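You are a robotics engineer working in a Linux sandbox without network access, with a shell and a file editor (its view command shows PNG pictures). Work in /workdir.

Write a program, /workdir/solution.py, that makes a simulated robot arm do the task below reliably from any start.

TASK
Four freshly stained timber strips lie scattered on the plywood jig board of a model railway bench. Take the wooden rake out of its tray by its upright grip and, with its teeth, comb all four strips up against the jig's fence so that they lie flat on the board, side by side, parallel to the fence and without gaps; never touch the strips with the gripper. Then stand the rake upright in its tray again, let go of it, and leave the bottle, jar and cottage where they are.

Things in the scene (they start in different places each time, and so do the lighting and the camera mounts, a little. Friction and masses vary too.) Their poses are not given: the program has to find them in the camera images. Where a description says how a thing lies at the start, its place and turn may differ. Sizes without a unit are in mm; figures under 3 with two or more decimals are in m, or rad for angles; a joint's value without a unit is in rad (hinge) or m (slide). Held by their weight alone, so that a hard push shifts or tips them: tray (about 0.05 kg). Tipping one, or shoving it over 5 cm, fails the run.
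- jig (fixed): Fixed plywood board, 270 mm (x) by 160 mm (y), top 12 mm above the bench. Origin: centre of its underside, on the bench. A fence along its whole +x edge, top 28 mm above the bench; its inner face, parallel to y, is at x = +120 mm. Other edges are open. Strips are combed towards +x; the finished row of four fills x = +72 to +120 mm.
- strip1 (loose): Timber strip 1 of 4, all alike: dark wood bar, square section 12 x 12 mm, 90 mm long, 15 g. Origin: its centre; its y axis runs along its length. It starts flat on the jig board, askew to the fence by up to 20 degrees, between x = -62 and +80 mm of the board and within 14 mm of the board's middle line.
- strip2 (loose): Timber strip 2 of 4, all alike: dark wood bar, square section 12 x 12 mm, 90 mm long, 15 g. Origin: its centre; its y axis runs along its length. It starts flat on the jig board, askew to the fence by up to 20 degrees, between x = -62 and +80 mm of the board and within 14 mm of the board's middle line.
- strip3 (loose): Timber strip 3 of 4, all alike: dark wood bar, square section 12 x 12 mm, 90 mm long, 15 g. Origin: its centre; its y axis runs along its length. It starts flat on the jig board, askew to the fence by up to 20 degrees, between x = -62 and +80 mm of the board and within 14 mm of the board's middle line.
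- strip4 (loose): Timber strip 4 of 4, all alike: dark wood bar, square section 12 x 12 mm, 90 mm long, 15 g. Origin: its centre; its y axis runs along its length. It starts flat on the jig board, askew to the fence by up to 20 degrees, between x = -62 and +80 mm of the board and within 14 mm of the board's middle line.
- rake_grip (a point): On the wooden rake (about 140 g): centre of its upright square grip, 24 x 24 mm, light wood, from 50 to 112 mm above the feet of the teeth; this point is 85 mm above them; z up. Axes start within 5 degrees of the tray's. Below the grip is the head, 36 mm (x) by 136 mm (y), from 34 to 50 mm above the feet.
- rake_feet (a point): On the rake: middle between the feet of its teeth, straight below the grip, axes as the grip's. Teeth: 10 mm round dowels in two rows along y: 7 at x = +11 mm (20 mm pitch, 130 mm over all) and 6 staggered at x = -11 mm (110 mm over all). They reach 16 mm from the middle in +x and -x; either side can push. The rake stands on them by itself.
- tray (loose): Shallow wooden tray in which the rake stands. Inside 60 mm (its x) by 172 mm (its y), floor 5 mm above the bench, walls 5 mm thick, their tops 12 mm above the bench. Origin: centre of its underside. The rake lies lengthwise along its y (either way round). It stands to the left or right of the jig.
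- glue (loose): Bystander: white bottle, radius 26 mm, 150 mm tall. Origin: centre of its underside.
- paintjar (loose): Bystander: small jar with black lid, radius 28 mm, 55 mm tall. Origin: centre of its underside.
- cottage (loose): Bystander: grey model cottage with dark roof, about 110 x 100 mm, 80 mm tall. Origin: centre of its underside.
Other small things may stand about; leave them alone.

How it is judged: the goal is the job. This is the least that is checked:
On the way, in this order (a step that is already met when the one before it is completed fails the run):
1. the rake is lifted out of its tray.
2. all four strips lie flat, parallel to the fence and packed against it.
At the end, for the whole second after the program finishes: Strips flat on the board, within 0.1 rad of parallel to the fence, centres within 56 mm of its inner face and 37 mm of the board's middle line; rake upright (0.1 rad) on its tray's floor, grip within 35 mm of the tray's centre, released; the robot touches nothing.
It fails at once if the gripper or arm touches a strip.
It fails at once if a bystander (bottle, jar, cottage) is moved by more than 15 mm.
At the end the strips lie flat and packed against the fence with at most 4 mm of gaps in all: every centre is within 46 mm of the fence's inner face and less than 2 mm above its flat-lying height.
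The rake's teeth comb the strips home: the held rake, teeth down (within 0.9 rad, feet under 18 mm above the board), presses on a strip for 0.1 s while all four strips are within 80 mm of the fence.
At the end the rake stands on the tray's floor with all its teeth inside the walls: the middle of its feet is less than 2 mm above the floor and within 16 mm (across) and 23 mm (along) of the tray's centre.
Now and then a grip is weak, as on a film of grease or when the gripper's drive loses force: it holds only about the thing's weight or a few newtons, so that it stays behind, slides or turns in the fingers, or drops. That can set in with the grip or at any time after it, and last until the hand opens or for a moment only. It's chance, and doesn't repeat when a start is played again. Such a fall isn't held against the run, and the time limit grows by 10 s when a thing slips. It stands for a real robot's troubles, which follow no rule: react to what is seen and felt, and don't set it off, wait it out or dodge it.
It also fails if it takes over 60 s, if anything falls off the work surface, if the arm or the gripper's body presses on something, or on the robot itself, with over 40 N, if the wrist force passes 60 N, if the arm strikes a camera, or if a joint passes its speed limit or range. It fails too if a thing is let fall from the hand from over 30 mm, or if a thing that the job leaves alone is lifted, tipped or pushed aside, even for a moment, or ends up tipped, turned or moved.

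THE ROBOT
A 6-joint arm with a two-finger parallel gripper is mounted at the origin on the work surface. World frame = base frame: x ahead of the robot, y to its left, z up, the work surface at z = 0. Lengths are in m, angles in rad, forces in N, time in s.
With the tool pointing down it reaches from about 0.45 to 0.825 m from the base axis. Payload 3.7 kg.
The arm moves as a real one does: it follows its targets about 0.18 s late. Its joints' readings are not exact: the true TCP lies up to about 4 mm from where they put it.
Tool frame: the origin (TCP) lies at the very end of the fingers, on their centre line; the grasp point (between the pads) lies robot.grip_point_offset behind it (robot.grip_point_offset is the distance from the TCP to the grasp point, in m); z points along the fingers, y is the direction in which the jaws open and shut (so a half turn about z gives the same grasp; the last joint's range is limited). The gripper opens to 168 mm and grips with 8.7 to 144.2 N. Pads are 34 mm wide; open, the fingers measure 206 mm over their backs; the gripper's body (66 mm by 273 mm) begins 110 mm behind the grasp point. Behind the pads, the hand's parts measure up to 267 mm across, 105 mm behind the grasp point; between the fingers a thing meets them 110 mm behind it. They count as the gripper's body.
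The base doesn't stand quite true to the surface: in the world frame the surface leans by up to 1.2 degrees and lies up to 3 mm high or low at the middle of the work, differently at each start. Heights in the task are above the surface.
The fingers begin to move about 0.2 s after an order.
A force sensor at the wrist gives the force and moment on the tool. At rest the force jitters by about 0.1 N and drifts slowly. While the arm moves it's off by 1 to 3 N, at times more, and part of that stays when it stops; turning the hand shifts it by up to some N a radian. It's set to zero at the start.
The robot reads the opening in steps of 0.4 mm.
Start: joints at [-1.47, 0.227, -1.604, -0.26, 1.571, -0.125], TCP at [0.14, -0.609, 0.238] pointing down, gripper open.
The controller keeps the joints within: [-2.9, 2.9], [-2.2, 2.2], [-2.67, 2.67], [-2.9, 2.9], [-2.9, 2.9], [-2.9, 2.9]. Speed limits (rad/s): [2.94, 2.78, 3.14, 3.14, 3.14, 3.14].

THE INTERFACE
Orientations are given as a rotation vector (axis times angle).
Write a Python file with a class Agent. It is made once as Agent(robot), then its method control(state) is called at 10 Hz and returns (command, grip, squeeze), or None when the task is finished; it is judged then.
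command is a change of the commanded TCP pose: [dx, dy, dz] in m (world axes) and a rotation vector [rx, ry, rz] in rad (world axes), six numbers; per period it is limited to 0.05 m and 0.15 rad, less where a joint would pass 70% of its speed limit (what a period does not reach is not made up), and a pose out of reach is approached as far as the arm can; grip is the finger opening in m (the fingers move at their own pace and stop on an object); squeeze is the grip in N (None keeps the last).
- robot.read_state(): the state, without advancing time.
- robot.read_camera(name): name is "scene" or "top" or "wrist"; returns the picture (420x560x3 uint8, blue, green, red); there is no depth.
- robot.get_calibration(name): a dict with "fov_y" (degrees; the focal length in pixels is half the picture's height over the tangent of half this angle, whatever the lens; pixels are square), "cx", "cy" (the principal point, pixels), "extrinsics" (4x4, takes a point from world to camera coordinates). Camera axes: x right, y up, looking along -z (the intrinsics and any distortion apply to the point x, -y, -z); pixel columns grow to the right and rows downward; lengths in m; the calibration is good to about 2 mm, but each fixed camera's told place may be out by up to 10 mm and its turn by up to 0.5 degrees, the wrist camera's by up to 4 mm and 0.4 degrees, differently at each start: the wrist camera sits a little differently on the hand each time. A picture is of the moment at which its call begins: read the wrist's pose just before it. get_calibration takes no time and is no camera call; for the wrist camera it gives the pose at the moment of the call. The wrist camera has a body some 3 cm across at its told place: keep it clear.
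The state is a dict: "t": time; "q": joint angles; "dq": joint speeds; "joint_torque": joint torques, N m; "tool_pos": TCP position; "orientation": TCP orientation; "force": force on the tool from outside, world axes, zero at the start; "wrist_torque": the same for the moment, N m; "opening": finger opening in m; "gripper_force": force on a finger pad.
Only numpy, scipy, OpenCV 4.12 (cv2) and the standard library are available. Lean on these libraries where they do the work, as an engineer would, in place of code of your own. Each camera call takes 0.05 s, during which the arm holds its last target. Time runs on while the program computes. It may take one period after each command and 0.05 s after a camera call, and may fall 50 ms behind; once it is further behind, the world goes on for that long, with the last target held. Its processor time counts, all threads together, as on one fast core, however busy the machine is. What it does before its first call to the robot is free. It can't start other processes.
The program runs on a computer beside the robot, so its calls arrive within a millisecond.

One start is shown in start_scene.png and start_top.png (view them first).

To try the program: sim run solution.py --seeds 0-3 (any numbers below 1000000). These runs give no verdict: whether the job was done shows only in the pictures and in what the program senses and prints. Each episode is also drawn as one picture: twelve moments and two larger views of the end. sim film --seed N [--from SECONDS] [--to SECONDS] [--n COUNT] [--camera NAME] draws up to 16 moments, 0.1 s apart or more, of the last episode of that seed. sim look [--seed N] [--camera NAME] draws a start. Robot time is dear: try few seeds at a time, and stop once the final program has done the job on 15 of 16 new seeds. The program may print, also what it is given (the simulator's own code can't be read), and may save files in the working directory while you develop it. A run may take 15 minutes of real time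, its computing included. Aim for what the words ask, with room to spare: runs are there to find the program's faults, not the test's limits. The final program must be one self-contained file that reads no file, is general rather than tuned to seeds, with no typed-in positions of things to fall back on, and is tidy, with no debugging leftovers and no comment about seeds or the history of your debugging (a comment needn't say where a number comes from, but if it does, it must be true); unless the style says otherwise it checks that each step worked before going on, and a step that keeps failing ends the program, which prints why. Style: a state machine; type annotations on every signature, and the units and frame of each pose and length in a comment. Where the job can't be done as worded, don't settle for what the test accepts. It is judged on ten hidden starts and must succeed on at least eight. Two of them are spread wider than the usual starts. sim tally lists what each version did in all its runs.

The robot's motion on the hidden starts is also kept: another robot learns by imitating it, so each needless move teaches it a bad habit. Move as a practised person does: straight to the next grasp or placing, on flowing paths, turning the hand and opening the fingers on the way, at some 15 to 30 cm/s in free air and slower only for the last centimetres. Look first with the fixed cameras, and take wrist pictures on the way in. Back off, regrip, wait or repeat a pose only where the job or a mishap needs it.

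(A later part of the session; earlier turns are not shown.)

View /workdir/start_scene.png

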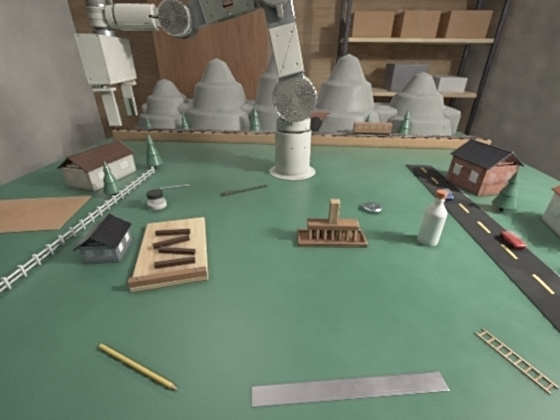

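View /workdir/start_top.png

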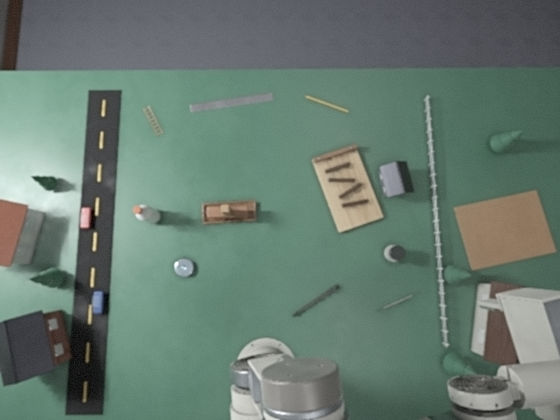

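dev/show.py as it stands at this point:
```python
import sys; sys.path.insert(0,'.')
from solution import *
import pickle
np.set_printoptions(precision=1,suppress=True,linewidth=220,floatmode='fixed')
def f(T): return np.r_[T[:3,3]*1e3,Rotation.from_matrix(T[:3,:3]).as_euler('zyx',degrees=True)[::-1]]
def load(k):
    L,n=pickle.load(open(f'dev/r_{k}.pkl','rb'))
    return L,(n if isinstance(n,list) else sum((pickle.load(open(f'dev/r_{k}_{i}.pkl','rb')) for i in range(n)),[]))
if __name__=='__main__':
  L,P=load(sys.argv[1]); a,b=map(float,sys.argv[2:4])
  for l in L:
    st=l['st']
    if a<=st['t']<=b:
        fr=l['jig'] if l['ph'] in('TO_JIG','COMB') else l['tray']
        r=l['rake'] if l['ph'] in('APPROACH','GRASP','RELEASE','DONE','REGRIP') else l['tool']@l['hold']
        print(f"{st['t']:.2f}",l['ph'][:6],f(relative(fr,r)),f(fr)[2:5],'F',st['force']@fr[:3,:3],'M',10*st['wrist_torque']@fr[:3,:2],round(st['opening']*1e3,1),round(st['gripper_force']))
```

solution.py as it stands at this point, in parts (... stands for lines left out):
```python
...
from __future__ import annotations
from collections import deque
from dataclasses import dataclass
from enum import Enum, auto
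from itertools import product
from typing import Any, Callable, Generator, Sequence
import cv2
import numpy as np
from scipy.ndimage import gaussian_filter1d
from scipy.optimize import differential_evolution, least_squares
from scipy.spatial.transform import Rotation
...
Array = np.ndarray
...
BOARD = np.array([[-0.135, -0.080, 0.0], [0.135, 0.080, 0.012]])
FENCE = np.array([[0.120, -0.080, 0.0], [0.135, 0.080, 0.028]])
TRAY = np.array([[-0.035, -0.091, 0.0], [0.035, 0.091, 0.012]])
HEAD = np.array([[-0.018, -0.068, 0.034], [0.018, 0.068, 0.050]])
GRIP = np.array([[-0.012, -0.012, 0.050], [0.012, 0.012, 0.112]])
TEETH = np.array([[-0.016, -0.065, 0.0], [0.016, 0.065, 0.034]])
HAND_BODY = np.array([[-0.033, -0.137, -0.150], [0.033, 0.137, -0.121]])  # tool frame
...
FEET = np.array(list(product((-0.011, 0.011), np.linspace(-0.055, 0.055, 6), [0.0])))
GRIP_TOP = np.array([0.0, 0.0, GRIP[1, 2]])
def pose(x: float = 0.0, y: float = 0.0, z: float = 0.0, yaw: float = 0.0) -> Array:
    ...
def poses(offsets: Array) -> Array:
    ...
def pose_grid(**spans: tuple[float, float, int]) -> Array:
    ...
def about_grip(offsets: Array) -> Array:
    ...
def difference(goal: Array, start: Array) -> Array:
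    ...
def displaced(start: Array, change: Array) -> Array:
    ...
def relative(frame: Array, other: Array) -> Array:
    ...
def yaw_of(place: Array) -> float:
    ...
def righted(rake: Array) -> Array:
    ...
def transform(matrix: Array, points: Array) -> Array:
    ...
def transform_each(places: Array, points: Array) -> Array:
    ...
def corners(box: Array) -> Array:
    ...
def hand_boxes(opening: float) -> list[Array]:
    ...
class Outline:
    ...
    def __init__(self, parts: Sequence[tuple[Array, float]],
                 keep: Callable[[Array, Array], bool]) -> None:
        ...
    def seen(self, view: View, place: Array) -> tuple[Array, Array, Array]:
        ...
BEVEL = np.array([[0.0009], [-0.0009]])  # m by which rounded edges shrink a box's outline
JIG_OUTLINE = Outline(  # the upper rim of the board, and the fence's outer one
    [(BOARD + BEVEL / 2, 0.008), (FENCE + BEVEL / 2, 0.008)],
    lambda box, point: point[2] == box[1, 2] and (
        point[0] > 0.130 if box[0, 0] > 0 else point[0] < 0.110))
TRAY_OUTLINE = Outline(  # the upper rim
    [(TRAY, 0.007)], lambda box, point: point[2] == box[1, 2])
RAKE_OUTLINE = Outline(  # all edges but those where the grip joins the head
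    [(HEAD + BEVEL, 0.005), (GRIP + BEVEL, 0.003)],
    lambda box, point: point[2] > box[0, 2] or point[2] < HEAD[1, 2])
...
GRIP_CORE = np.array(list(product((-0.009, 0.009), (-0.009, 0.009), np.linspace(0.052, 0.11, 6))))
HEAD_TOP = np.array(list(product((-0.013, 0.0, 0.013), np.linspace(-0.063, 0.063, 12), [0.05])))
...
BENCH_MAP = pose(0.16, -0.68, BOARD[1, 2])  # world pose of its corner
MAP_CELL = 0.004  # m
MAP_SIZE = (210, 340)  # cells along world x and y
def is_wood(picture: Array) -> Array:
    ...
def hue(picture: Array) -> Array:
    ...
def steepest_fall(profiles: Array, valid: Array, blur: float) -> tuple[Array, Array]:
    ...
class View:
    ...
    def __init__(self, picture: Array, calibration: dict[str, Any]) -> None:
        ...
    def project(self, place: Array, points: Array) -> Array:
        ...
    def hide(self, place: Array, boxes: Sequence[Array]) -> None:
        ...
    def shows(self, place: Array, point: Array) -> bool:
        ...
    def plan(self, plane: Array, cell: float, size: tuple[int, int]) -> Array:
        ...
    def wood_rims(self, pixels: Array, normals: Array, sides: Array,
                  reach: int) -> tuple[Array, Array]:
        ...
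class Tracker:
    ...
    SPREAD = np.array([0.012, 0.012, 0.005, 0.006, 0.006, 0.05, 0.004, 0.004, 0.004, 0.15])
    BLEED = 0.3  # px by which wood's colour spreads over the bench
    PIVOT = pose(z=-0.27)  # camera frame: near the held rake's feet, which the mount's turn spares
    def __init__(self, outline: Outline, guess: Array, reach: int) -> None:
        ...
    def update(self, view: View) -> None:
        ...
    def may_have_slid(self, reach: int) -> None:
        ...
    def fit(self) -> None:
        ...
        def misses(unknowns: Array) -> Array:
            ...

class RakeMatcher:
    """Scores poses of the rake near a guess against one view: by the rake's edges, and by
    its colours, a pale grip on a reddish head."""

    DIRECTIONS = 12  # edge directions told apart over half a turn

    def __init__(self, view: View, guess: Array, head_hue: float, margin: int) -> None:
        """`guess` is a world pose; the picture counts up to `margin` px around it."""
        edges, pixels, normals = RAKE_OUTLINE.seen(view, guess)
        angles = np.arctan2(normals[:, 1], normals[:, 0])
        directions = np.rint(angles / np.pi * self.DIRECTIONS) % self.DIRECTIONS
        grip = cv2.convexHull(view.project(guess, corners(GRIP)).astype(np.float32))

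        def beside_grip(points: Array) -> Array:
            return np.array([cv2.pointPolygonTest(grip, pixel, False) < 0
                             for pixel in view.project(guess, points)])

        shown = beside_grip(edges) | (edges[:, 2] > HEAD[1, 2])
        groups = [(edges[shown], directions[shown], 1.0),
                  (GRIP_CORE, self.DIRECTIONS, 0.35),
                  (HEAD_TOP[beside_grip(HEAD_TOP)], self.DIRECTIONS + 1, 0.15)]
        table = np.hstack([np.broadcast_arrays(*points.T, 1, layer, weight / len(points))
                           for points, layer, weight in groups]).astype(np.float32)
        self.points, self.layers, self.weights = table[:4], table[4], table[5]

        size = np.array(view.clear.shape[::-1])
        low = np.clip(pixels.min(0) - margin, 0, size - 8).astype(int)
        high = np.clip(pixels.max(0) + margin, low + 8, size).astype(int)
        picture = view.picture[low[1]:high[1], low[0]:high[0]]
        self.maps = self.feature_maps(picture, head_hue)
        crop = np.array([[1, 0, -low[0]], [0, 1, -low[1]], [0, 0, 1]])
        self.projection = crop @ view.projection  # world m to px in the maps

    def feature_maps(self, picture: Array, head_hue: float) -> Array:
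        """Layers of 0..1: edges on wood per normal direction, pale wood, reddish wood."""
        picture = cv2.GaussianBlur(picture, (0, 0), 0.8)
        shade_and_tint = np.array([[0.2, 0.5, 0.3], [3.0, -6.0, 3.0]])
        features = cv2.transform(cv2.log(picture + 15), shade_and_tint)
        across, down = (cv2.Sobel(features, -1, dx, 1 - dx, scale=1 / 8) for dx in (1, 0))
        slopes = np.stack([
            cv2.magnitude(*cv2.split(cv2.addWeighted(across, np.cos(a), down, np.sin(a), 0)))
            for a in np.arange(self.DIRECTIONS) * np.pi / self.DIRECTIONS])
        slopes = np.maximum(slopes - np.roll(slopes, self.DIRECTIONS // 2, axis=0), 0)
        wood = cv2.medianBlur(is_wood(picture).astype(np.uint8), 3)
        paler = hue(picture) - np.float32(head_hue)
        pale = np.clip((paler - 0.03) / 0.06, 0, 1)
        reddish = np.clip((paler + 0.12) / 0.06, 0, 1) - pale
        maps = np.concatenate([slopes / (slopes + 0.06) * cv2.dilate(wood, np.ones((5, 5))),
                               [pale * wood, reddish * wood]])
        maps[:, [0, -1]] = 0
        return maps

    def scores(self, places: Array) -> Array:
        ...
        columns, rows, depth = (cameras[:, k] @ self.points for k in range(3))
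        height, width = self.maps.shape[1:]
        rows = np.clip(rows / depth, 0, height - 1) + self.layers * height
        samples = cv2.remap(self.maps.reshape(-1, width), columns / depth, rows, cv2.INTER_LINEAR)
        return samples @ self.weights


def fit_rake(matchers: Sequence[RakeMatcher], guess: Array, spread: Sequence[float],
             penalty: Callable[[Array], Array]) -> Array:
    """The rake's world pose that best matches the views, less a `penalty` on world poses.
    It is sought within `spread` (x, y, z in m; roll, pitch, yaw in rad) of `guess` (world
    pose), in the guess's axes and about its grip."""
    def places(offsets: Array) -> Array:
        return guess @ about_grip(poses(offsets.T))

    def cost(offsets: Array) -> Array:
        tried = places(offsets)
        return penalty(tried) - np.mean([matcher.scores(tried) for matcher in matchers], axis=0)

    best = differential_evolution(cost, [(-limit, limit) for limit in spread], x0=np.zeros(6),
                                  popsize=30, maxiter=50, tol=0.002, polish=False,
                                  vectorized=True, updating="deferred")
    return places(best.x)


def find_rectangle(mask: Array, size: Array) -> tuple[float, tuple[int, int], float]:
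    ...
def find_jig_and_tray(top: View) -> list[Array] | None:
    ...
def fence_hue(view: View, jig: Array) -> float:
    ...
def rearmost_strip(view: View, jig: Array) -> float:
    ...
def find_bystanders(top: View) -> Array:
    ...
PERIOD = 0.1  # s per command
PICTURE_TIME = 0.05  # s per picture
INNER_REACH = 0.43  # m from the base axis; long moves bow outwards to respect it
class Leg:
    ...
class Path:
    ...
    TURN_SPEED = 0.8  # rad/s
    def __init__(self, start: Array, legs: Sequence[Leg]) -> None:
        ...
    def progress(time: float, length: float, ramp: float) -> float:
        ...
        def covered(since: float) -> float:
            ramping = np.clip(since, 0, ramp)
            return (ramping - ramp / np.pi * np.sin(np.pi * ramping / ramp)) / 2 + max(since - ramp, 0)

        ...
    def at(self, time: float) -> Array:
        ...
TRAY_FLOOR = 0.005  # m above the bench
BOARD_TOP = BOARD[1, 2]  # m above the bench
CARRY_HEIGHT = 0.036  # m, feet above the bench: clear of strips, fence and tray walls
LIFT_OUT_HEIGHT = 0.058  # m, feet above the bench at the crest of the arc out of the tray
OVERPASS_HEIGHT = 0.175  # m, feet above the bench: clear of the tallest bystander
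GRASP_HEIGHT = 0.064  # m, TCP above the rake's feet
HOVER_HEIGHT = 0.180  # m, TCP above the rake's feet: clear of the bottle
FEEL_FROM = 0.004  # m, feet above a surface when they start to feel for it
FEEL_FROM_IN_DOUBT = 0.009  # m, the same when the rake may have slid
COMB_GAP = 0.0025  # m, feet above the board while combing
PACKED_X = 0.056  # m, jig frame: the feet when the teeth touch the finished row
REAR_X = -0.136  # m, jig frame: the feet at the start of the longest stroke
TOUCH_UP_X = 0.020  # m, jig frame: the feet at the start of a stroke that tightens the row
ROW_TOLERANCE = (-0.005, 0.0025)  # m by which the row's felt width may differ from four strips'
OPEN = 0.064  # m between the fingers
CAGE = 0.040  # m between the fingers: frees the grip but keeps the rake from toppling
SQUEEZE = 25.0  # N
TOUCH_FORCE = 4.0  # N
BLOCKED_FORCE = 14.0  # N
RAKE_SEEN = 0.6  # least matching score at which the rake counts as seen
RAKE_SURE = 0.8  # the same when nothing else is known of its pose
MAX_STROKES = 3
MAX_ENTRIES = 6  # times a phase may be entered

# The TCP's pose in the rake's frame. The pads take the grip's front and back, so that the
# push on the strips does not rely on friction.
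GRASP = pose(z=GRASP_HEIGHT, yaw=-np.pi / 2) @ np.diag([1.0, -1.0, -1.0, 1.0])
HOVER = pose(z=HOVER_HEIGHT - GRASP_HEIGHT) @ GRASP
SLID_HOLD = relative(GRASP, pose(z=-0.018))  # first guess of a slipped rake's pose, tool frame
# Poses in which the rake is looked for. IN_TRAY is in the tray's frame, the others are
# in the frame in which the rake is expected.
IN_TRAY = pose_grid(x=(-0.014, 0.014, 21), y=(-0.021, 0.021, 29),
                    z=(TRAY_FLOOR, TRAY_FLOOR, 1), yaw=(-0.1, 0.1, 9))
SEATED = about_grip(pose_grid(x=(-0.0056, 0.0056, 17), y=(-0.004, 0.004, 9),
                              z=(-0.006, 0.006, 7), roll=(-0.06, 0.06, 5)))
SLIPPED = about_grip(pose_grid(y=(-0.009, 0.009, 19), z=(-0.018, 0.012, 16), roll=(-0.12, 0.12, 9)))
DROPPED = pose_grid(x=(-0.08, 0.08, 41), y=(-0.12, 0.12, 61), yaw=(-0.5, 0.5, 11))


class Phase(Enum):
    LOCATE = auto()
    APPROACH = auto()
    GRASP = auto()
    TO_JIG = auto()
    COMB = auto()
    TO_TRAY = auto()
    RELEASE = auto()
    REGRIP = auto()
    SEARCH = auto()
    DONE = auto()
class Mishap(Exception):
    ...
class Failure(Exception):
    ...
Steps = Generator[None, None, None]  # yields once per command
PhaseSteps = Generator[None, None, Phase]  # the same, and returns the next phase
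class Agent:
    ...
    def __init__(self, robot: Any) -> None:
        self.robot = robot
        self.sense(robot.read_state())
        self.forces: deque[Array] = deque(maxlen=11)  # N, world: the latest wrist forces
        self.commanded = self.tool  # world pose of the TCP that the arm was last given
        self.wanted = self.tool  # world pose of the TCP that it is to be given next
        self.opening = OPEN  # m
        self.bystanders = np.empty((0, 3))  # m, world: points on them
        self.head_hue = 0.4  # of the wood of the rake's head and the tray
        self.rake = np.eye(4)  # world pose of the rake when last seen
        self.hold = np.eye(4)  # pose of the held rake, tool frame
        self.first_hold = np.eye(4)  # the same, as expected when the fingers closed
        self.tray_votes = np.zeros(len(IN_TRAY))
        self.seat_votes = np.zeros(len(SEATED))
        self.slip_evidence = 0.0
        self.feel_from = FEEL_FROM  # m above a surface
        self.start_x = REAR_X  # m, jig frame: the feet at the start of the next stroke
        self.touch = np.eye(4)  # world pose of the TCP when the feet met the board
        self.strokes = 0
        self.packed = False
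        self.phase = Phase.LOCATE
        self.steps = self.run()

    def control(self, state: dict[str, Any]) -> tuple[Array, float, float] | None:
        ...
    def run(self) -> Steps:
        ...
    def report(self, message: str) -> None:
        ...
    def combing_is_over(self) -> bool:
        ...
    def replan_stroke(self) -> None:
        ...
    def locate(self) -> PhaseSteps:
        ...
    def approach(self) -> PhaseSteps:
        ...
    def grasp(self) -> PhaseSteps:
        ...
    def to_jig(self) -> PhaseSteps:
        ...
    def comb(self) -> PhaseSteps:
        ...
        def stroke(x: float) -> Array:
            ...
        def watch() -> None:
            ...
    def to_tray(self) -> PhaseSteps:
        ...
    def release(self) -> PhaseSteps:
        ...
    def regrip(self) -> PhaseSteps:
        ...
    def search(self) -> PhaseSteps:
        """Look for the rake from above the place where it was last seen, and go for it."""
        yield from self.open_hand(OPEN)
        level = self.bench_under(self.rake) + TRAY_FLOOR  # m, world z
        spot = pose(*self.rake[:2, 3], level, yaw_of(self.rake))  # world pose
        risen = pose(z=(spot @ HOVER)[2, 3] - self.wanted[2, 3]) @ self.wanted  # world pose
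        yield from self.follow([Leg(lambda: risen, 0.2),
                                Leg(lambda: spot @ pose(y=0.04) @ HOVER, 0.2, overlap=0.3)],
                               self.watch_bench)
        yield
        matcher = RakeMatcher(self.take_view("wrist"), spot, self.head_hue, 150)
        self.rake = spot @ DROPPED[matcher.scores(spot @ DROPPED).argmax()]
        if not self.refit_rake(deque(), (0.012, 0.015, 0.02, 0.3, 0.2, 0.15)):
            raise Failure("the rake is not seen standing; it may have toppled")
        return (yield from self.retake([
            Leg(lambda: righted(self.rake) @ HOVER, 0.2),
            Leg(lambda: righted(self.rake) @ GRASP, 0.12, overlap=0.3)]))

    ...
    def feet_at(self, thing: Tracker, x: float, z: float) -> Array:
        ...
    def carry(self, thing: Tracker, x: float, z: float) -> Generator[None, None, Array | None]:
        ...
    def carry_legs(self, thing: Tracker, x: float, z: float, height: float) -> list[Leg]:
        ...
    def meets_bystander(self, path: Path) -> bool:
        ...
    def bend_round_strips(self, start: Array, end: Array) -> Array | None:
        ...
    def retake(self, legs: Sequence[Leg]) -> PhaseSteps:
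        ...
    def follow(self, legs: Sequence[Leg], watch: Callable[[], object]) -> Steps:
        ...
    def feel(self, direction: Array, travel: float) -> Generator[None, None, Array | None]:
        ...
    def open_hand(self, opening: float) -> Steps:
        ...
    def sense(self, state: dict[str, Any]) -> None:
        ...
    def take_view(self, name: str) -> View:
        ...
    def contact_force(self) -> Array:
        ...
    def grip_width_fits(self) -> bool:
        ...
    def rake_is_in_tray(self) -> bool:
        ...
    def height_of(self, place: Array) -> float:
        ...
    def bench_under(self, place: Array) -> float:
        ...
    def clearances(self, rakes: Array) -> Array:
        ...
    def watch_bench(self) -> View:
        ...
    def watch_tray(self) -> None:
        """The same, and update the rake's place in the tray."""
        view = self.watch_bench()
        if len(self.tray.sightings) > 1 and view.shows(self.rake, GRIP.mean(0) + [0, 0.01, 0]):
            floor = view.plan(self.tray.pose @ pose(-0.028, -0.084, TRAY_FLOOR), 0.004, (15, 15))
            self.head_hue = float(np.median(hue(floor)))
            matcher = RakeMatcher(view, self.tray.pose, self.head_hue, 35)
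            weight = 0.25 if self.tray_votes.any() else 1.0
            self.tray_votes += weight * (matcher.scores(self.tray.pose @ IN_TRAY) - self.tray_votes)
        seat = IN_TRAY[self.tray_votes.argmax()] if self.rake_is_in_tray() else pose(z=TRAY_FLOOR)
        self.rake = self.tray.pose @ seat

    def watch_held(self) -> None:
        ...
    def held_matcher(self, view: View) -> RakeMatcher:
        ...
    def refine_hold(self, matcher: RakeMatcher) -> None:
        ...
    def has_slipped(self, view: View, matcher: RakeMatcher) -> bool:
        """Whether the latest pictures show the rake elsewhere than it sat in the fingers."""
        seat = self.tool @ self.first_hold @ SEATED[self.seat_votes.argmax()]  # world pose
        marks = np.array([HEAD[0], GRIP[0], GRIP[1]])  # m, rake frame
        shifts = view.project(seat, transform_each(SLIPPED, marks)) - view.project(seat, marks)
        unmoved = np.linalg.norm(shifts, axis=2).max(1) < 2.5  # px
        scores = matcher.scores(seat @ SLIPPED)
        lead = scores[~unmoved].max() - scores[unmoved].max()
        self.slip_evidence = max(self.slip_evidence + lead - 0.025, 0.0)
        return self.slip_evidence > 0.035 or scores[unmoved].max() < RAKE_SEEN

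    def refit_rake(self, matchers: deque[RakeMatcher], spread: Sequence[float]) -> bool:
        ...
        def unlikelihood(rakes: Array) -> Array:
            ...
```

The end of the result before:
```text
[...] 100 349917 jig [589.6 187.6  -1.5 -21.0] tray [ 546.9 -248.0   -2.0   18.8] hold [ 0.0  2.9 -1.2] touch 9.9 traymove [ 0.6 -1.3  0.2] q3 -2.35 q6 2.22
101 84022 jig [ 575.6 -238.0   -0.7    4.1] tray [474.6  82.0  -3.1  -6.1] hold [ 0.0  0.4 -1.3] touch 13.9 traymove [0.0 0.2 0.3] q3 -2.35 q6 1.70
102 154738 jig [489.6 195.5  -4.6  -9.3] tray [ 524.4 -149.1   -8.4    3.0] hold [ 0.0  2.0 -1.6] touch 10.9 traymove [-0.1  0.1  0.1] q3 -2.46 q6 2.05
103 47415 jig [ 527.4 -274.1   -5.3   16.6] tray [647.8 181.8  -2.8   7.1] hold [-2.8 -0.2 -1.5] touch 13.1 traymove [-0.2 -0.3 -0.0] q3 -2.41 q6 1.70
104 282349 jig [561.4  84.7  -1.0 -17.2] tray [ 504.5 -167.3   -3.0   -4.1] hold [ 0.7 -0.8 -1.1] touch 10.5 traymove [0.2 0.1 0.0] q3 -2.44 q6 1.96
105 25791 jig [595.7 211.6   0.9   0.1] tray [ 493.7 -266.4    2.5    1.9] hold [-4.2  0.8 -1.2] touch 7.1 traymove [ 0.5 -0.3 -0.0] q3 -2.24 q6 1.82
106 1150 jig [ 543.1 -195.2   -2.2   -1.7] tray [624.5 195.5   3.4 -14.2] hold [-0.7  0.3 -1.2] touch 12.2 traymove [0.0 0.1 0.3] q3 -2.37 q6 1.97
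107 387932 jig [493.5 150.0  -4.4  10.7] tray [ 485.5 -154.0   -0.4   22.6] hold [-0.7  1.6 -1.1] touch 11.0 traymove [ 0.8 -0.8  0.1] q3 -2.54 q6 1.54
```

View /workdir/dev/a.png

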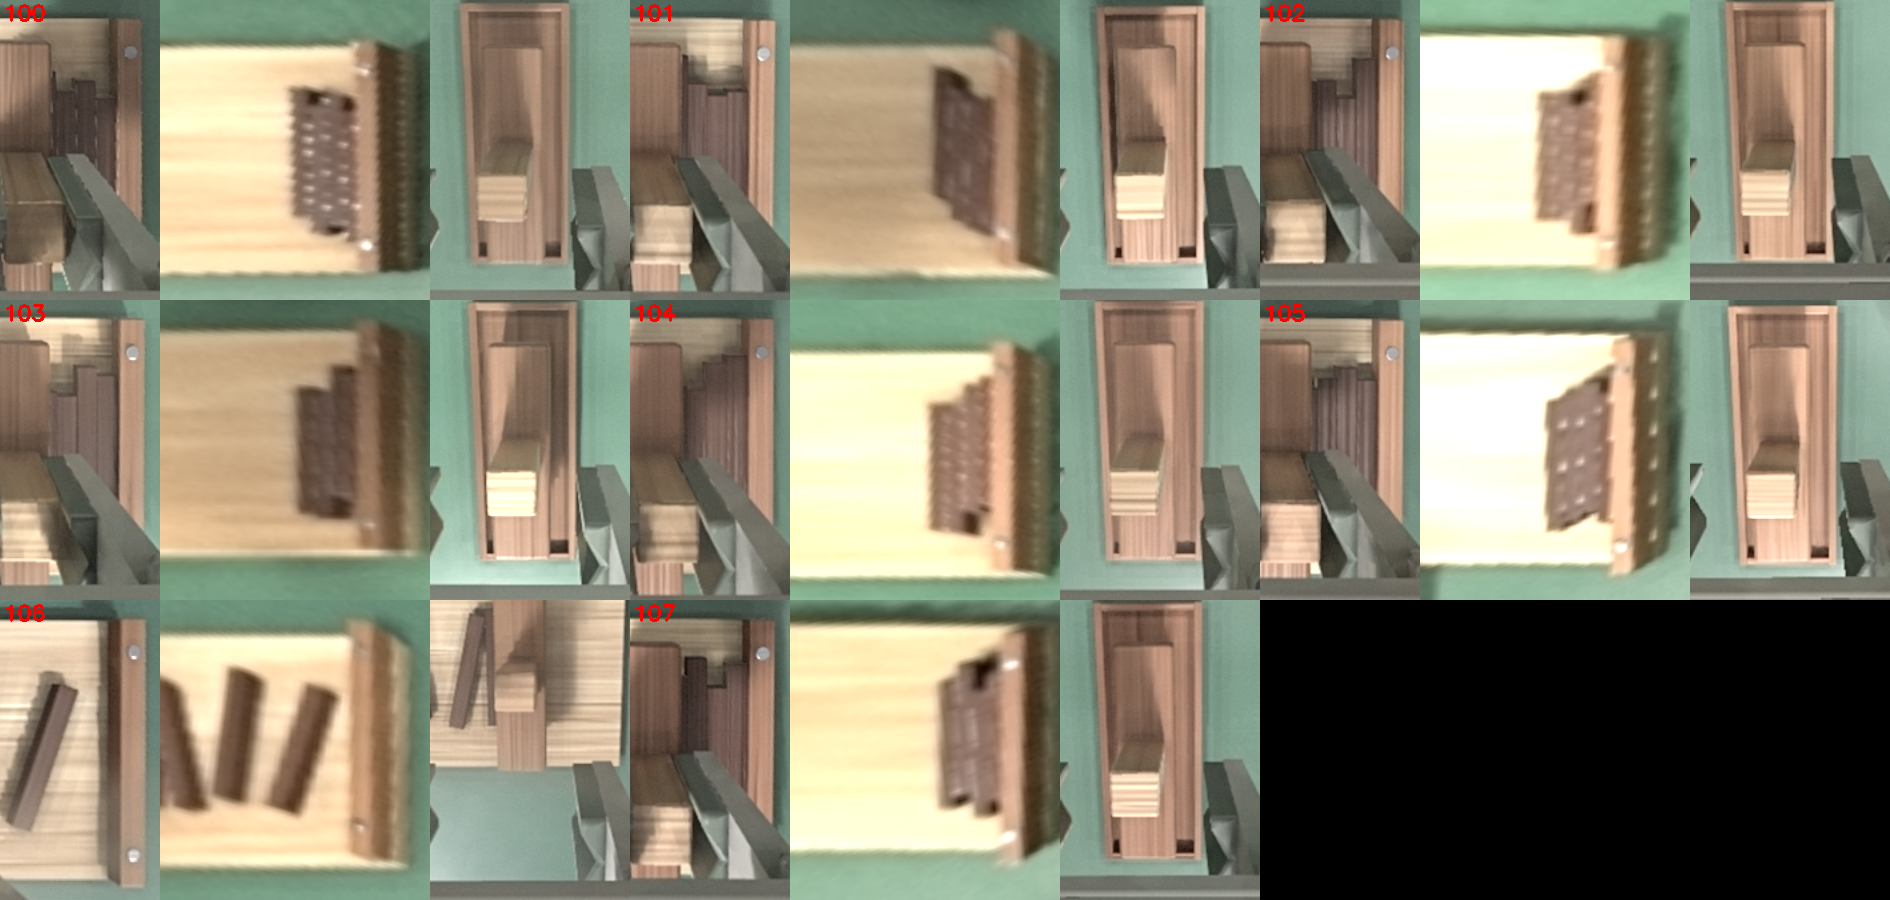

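```bash
cd /workdir; cat > dev/t15.py <<'E'
from show import *
L,P=load(1150); ims=[]
g=[p for p in P if p['ph']=='APPROACH'][-1]; v=View(g['im'],g['cal']); hh=float(np.median(hue(v.plan(g['tray']@pose(-.028,-.084,.005),.004,(15,15))))); print('tray hue',hh)
for p in P:
  if p['n']=='wrist' and p['ph'] in('TO_JIG','COMB'):
    v=View(p['im'],p['cal']); r=p['tool']@p['hold']; m=RakeMatcher(v,p['tool']@p['first'],hh,25)
    print('%.1f s%.2f head%.2f grip%.2f F%d'%(p['st']['t'],m.scores(p['tool']@p['first']@SEATED).max(),np.median(hue(v.plan(r@pose(-.01,-.06,.05),.002,(10,15)))),np.median(hue(v.plan(r@pose(-.006,-.006,.112),.002,(6,6)))),p['st']['gripper_force']),end=' | ')
W=[p for p in P if p['n']=='wrist']
for t in(7,9.9,11,12.5):
  p=min(W,key=lambda p:abs(p['st']['t']-t)); im=p['im'][90:320,160:320]; b=cv2.GaussianBlur(im.astype(np.float32),(0,0),.8)
  ims.append(cv2.resize(np.vstack([im,cv2.applyColorMap(np.clip((hue(b)-.25)*510,0,255).astype(np.uint8),2)*is_wood(b)[...,None]]),None,fx=3,fy=3))
cv2.imwrite('dev/a.png',np.hstack(ims))
E
python3 dev/t15.py
```

View /workdir/dev/a.png

```text
tray hue 0.4042847752571106
5.3 s0.65 head0.40 grip0.46 F24 | 5.5 s0.65 head0.40 grip0.46 F24 | 5.7 s0.65 head0.40 grip0.46 F24 | 5.8 s0.64 head0.40 grip0.46 F24 | 6.0 s0.64 head0.40 grip0.46 F24 | 6.1 s0.65 head0.41 grip0.46 F24 | 6.2 s0.66 head0.41 grip0.46 F24 | 6.4 s0.69 head0.41 grip0.46 F24 | 6.5 s0.69 head0.41 grip0.46 F24 | 6.7 s0.70 head0.41 grip0.46 F24 | 6.8 s0.71 head0.42 grip0.46 F24 | 7.0 s0.72 head0.42 grip0.46 F24 | 7.2 s0.72 head0.42 grip0.46 F24 | 7.3 s0.72 head0.42 grip0.46 F24 | 7.5 s0.70 head0.41 grip0.47 F24 | 7.6 s0.72 head0.41 grip0.47 F24 | 7.8 s0.71 head0.41 grip0.46 F24 | 7.9 s0.69 head0.41 grip0.47 F24 | 8.1 s0.66 head0.41 grip0.47 F24 | 8.2 s0.64 head0.41 grip0.47 F24 | 8.3 s0.65 head0.41 grip0.47 F24 | 8.5 s0.64 head0.41 grip0.46 F24 | 9.4 s0.63 head0.41 grip0.47 F24 | 9.6 s0.64 head0.41 grip0.46 F24 | 9.8 s0.63 head0.41 grip0.46 F24 | 9.9 s0.61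 head0.41 grip0.46 F24 | 10.1 s0.60 head0.41 grip0.46 F24 |
```

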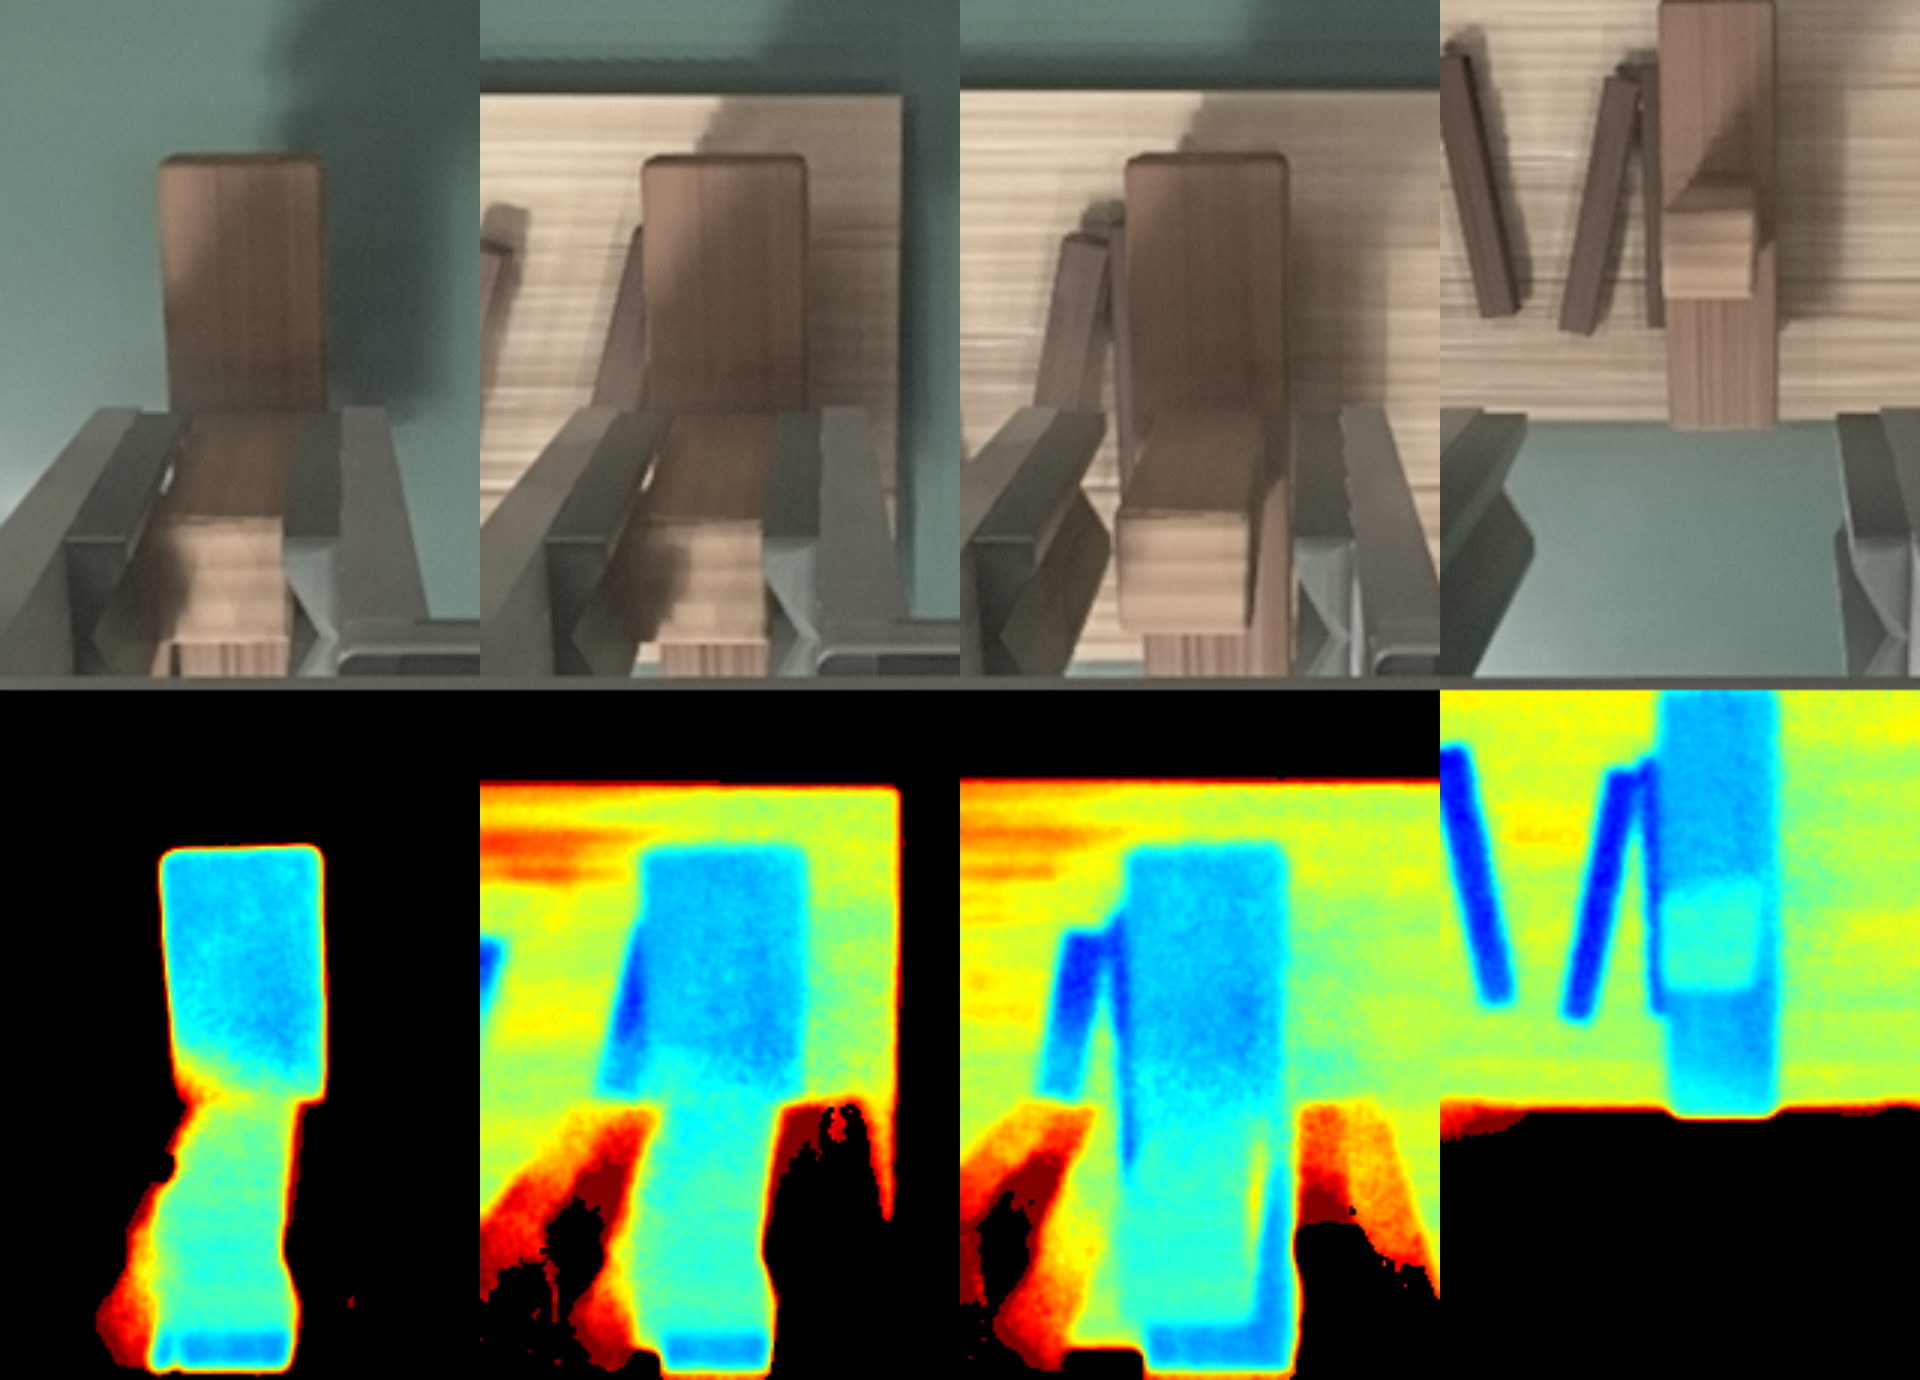

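```bash
cd /workdir; python3 - <<'E'
s=open('solution.py').read()
def rep(a,b):
    global s
    assert s.count(a)==1,(s.count(a),a); s=s.replace(a,b)
def span(a,b,new):
    global s
    i=s.index(a); j=s.index(b,i) if b else len(s); s=s[:i]+new+s[j:]
span("            floor = view.plan(","            matcher = RakeMatcher(view, self.tray.pose","            self.hues = rake_hues(view, self.rake)\n")
rep("self.head_hue = 0.4  # of the wood of the rake's head and the tray","self.hues = (0.4, 0.5)  # of the rake's head and grip; measured on the way in")
s=s.replace("self.head_hue","self.hues").replace("head_hue: float","hues: tuple[float, float]").replace("(picture, head_hue)","(picture, hues)")
span("        paler = hue(picture)","        maps = np.concatenate",'''        paler = hue(picture) - hues[0]
        pale = np.clip(2 * paler / max(hues[1] - hues[0], 0.03) - 0.5, 0, 1)
        reddish = np.clip((paler + 0.12) / 0.06, 0, 1) - pale
''')
rep("def fit_rake(",'''def rake_hues(view: View, rake: Array) -> tuple[float, float]:
    """Hues of the head and the grip of a rake within about 0.01 m of `rake` (world pose)."""
    head = hue(view.plan(rake @ pose(-0.008, -0.056, HEAD[1, 2]), 0.002, (9, 14)))
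    grip = hue(view.plan(rake @ pose(-0.006, -0.008, GRIP[1, 2]), 0.002, (7, 7)))
    return float(np.median(head)), float(np.median(grip))


def fit_rake(''')
rep("            self.tray_votes += weight * (matcher.scores(self.tray.pose @ IN_TRAY) - self.tray_votes)","""            scores = matcher.scores(self.tray.pose @ IN_TRAY) - NEAR_WALL_PENALTY
            self.tray_votes += weight * (scores - self.tray_votes)""")
rep("yaw=(-0.5, 0.5, 11))\n","yaw=(-0.5, 0.5, 11))\nNEAR_WALL_PENALTY = 150 * (IN_TRAY[:, :2, 3] ** 2).sum(1)  # walls can pass for the head's edges\n")
rep("scores[unmoved].max() < RAKE_SEEN","scores[unmoved].max() < RAKE_GONE")
rep("RAKE_SEEN = 0.6 ","RAKE_GONE = 0.5  # matching score below which the held rake counts as gone\nRAKE_SEEN = 0.6 ")
rep("            return (ramping - ramp / np.pi * np.sin(np.pi * ramping / ramp)) / 2 + max(since - ramp, 0)","            eased = (ramping - ramp / np.pi * np.sin(np.pi * ramping / ramp)) / 2\n            return eased + max(since - ramp, 0)")
open('solution.py','w').write(s)
E
cat > dev/t16.py <<'E'
from show import *
import glob,re
from multiprocessing import Pool
np.set_printoptions(precision=2)
def one(k):
  L,P=load(k); a=Agent.__new__(Agent); a.tray_votes=np.zeros(len(IN_TRAY)); a.hues=(.4,.5)
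  a.jig=Tracker(JIG_OUTLINE,L[1]['jig'],26); a.tray=Tracker(TRAY_OUTLINE,L[1]['tray'],26); a.rake=L[1]['rake']; h0=None; segs=[]; lo=9; S=[]
  for p in P:
    if p['n']!='wrist': continue
    v=View(p['im'],p['cal']); v.hide(p['tool'],hand_boxes(p['st']['opening'])); a.take_view=lambda n:v; a.tool=p['tool']; a.first_hold=p['first']
    if p['ph']=='APPROACH':
      a.watch_tray(); sc=a.tray_votes.max(); d=f(relative(p['rake'],a.rake))[:2]
      if h0 is None and a.tray_votes.any(): h0=a.hues
    elif p['ph'] in('GRASP','TO_JIG','COMB','TO_TRAY'):
      m=a.held_matcher(v)
      if p['ph']=='GRASP': a.seat_votes=np.zeros(len(SEATED)); a.slip_evidence=0; segs.append([0,0,0])
      else: a.has_slipped(v,m); segs[-1].append(a.slip_evidence*100)
      a.refine_hold(m); lo=min(lo,m.scores((a.tool@a.first_hold@SEATED[a.seat_votes.argmax()])[None])[0])
    last=(v,p)
  v,p=last; a.opening=.06; a.jig.pose=p['jig']; a.tray.pose=p['tray']; spot=pose(*(p['tool'][:2,3]+[.013,-.022]),a.bench_under(p['tool'])+.005,yaw_of(p['tool'])+1.7)
  a.rake=spot@DROPPED[RakeMatcher(v,spot,a.hues,150).scores(spot@DROPPED).argmax()]; q=deque(); ok=a.refit_rake(q,(0.012,0.015,0.02,0.3,0.2,0.15))
  b=View(P[0]['im'],P[0]['cal']).plan(L[1]['jig']@pose(-.12,-.06,.012),.004,(8,30)).mean((0,1))
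  return k,np.array(h0),np.array(a.hues),'tray %.2f'%sc,d,'held min %.2f'%lo,['%.1f/%.1f'%(max(s[:-2]),s[-1]) for s in segs],'search',ok,'%.2f'%q[0].scores(a.rake[None])[0],'board r-g %.0f r-b %.2f'%(b[2]-b[1],1-b[0]/b[2])
for r in Pool(4).map(one,re.findall(r'r_(\d+)\.pkl',' '.join(glob.glob('dev/r_*.pkl')))): print(*r)
E
OMP_NUM_THREADS=1 python3 dev/t16.py
```

```text
117490 [0.39 0.68] [0.40 0.69] tray 0.95 [0.25 0.22] held min 0.68 ['0.0/0.0'] search True 1.03 board r-g 23 r-b 0.26
22266 [0.40 0.48] [0.39 0.54] tray 0.93 [-0.03  0.01] held min 0.73 ['0.0/0.0'] search True 1.01 board r-g 22 r-b 0.25
387932 [0.35 0.51] [0.35 0.47] tray 0.91 [-0.01  0.08] held min 0.76 ['0.0/0.0'] search True 1.03 board r-g 14 r-b 0.24
337648 [0.40 0.48] [0.40 0.47] tray 0.89 [0.11 1.92] held min 0.53 ['0.0/6.8', '0.0/0.0'] search True 0.95 board r-g 20 r-b 0.23
349917 [0.42 0.52] [0.41 0.51] tray 0.86 [ 0.28 -0.20] held min 0.74 ['0.0/0.0'] search True 0.90 board r-g 20 r-b 0.25
399179 [0.39 0.60] [0.39 0.60] tray 0.95 [-0.02  0.36] held min 0.67 ['0.4/0.0'] search True 1.03 board r-g 18 r-b 0.23
78733 [0.37 0.53] [0.37 0.50] tray 0.86 [0.11 0.06] held min 0.70 ['0.0/3.6', '0.0/0.0'] search True 0.93 board r-g 13 r-b 0.20
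15209 [0.35 0.53] [0.35 0.52] tray 0.97 [ 0.09 -1.46] held min 0.44 ['0.0/5.2', '0.0/15.8', '0.0/0.0'] search True 1.01 board r-g 15 r-b 0.25
77831 [0.38 0.51] [0.38 0.51] tray 0.88 [ 0.24 -0.11] held min 0.66 ['0.0/0.0'] search True 0.94 board r-g 19 r-b 0.24
316978 [0.38 0.62] [0.41 0.64] tray 0.92 [0.20 0.34] held min 0.66 ['0.0/0.0'] search True 0.92 board r-g 18 r-b 0.24
151391 [0.38 0.49] [0.39 0.50] tray 0.91 [0.03 0.01] held min 0.75 ['0.0/9.2'] search False 0.58 board r-g 14 r-b 0.21
5228 [0.36 0.58] [0.36 0.54] tray 0.96 [ 0.05 -0.01] held min 0.73 ['0.0/0.0'] search True 1.02 board r-g 15 r-b 0.24
174053 [0.37 0.59] [0.37 0.60] tray 0.92 [0.21 0.22] held min 0.59 ['0.0/5.0', '0.0/0.0'] search True 0.99 board r-g 22 r-b 0.23
154738 [0.40 0.51] [0.41 0.51] tray 0.91 [0.03 0.03] held min 0.72 ['0.0/0.0'] search True 0.99 board r-g 24 r-b 0.25
47415 [0.42 0.64] [0.42 0.65] tray 0.94 [ 0.05 -0.04] held min 0.65 ['0.0/0.0'] search True 0.98 board r-g 22 r-b 0.27
349269 [0.43 0.54] [0.43 0.53] tray 0.90 [0.27 1.68] held min 0.62 ['0.0/9.2', '0.0/0.0'] search True 1.04 board r-g 20 r-b 0.24
20996 [0.39 0.49] [0.40 0.49] tray 0.86 [0.27 0.47] held min 0.67 ['0.0/0.0'] search True 0.97 board r-g 16 r-b 0.21
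84022 [0.38 0.54] [0.39 0.56] tray 0.89 [0.16 1.53] held min 0.75 ['0.0/0.0'] search True 0.95 board r-g 20 r-b 0.26
282349 [0.36 0.49] [0.36 0.50] tray 0.91 [0.03 0.04] held min 0.72 ['0.0/0.0'] search True 0.95 board r-g 20 r-b 0.25
13793 [0.39 0.48] [0.39 0.49] tray 0.91 [0.24 0.11] held min 0.78 ['0.0/0.0'] search True 1.00 board r-g 16 r-b 0.21
220830 [0.37 0.45] [0.37 0.46] tray 0.94 [0.00 0.04] held min 0.74 ['0.0/4.5'] search False 0.54 board r-g 16 r-b 0.20
159073 [0.40 0.53] [0.41 0.54] tray 0.91 [0.14 1.74] held min 0.49 ['0.0/16.4', '0.0/0.0'] search True 0.98 board r-g 19 r-b 0.24
1150 [0.40 0.46] [0.40 0.48] tray 0.89 [0.02 0.07] held min 0.69 ['0.0/0.0'] search True 0.89 board r-g 21 r-b 0.24
25791 [0.37 0.45] [0.38 0.44] tray 0.92 [ 0.10 -0.02] held min 0.78 ['0.0/0.0'] search True 0.99 board r-g 14 r-b 0.20
217420 [0.37 0.48] [0.39 0.49] tray 0.98 [0.04 0.30] held min 0.72 ['0.0/0.0'] search True 1.05 board r-g 15 r-b 0.23
```

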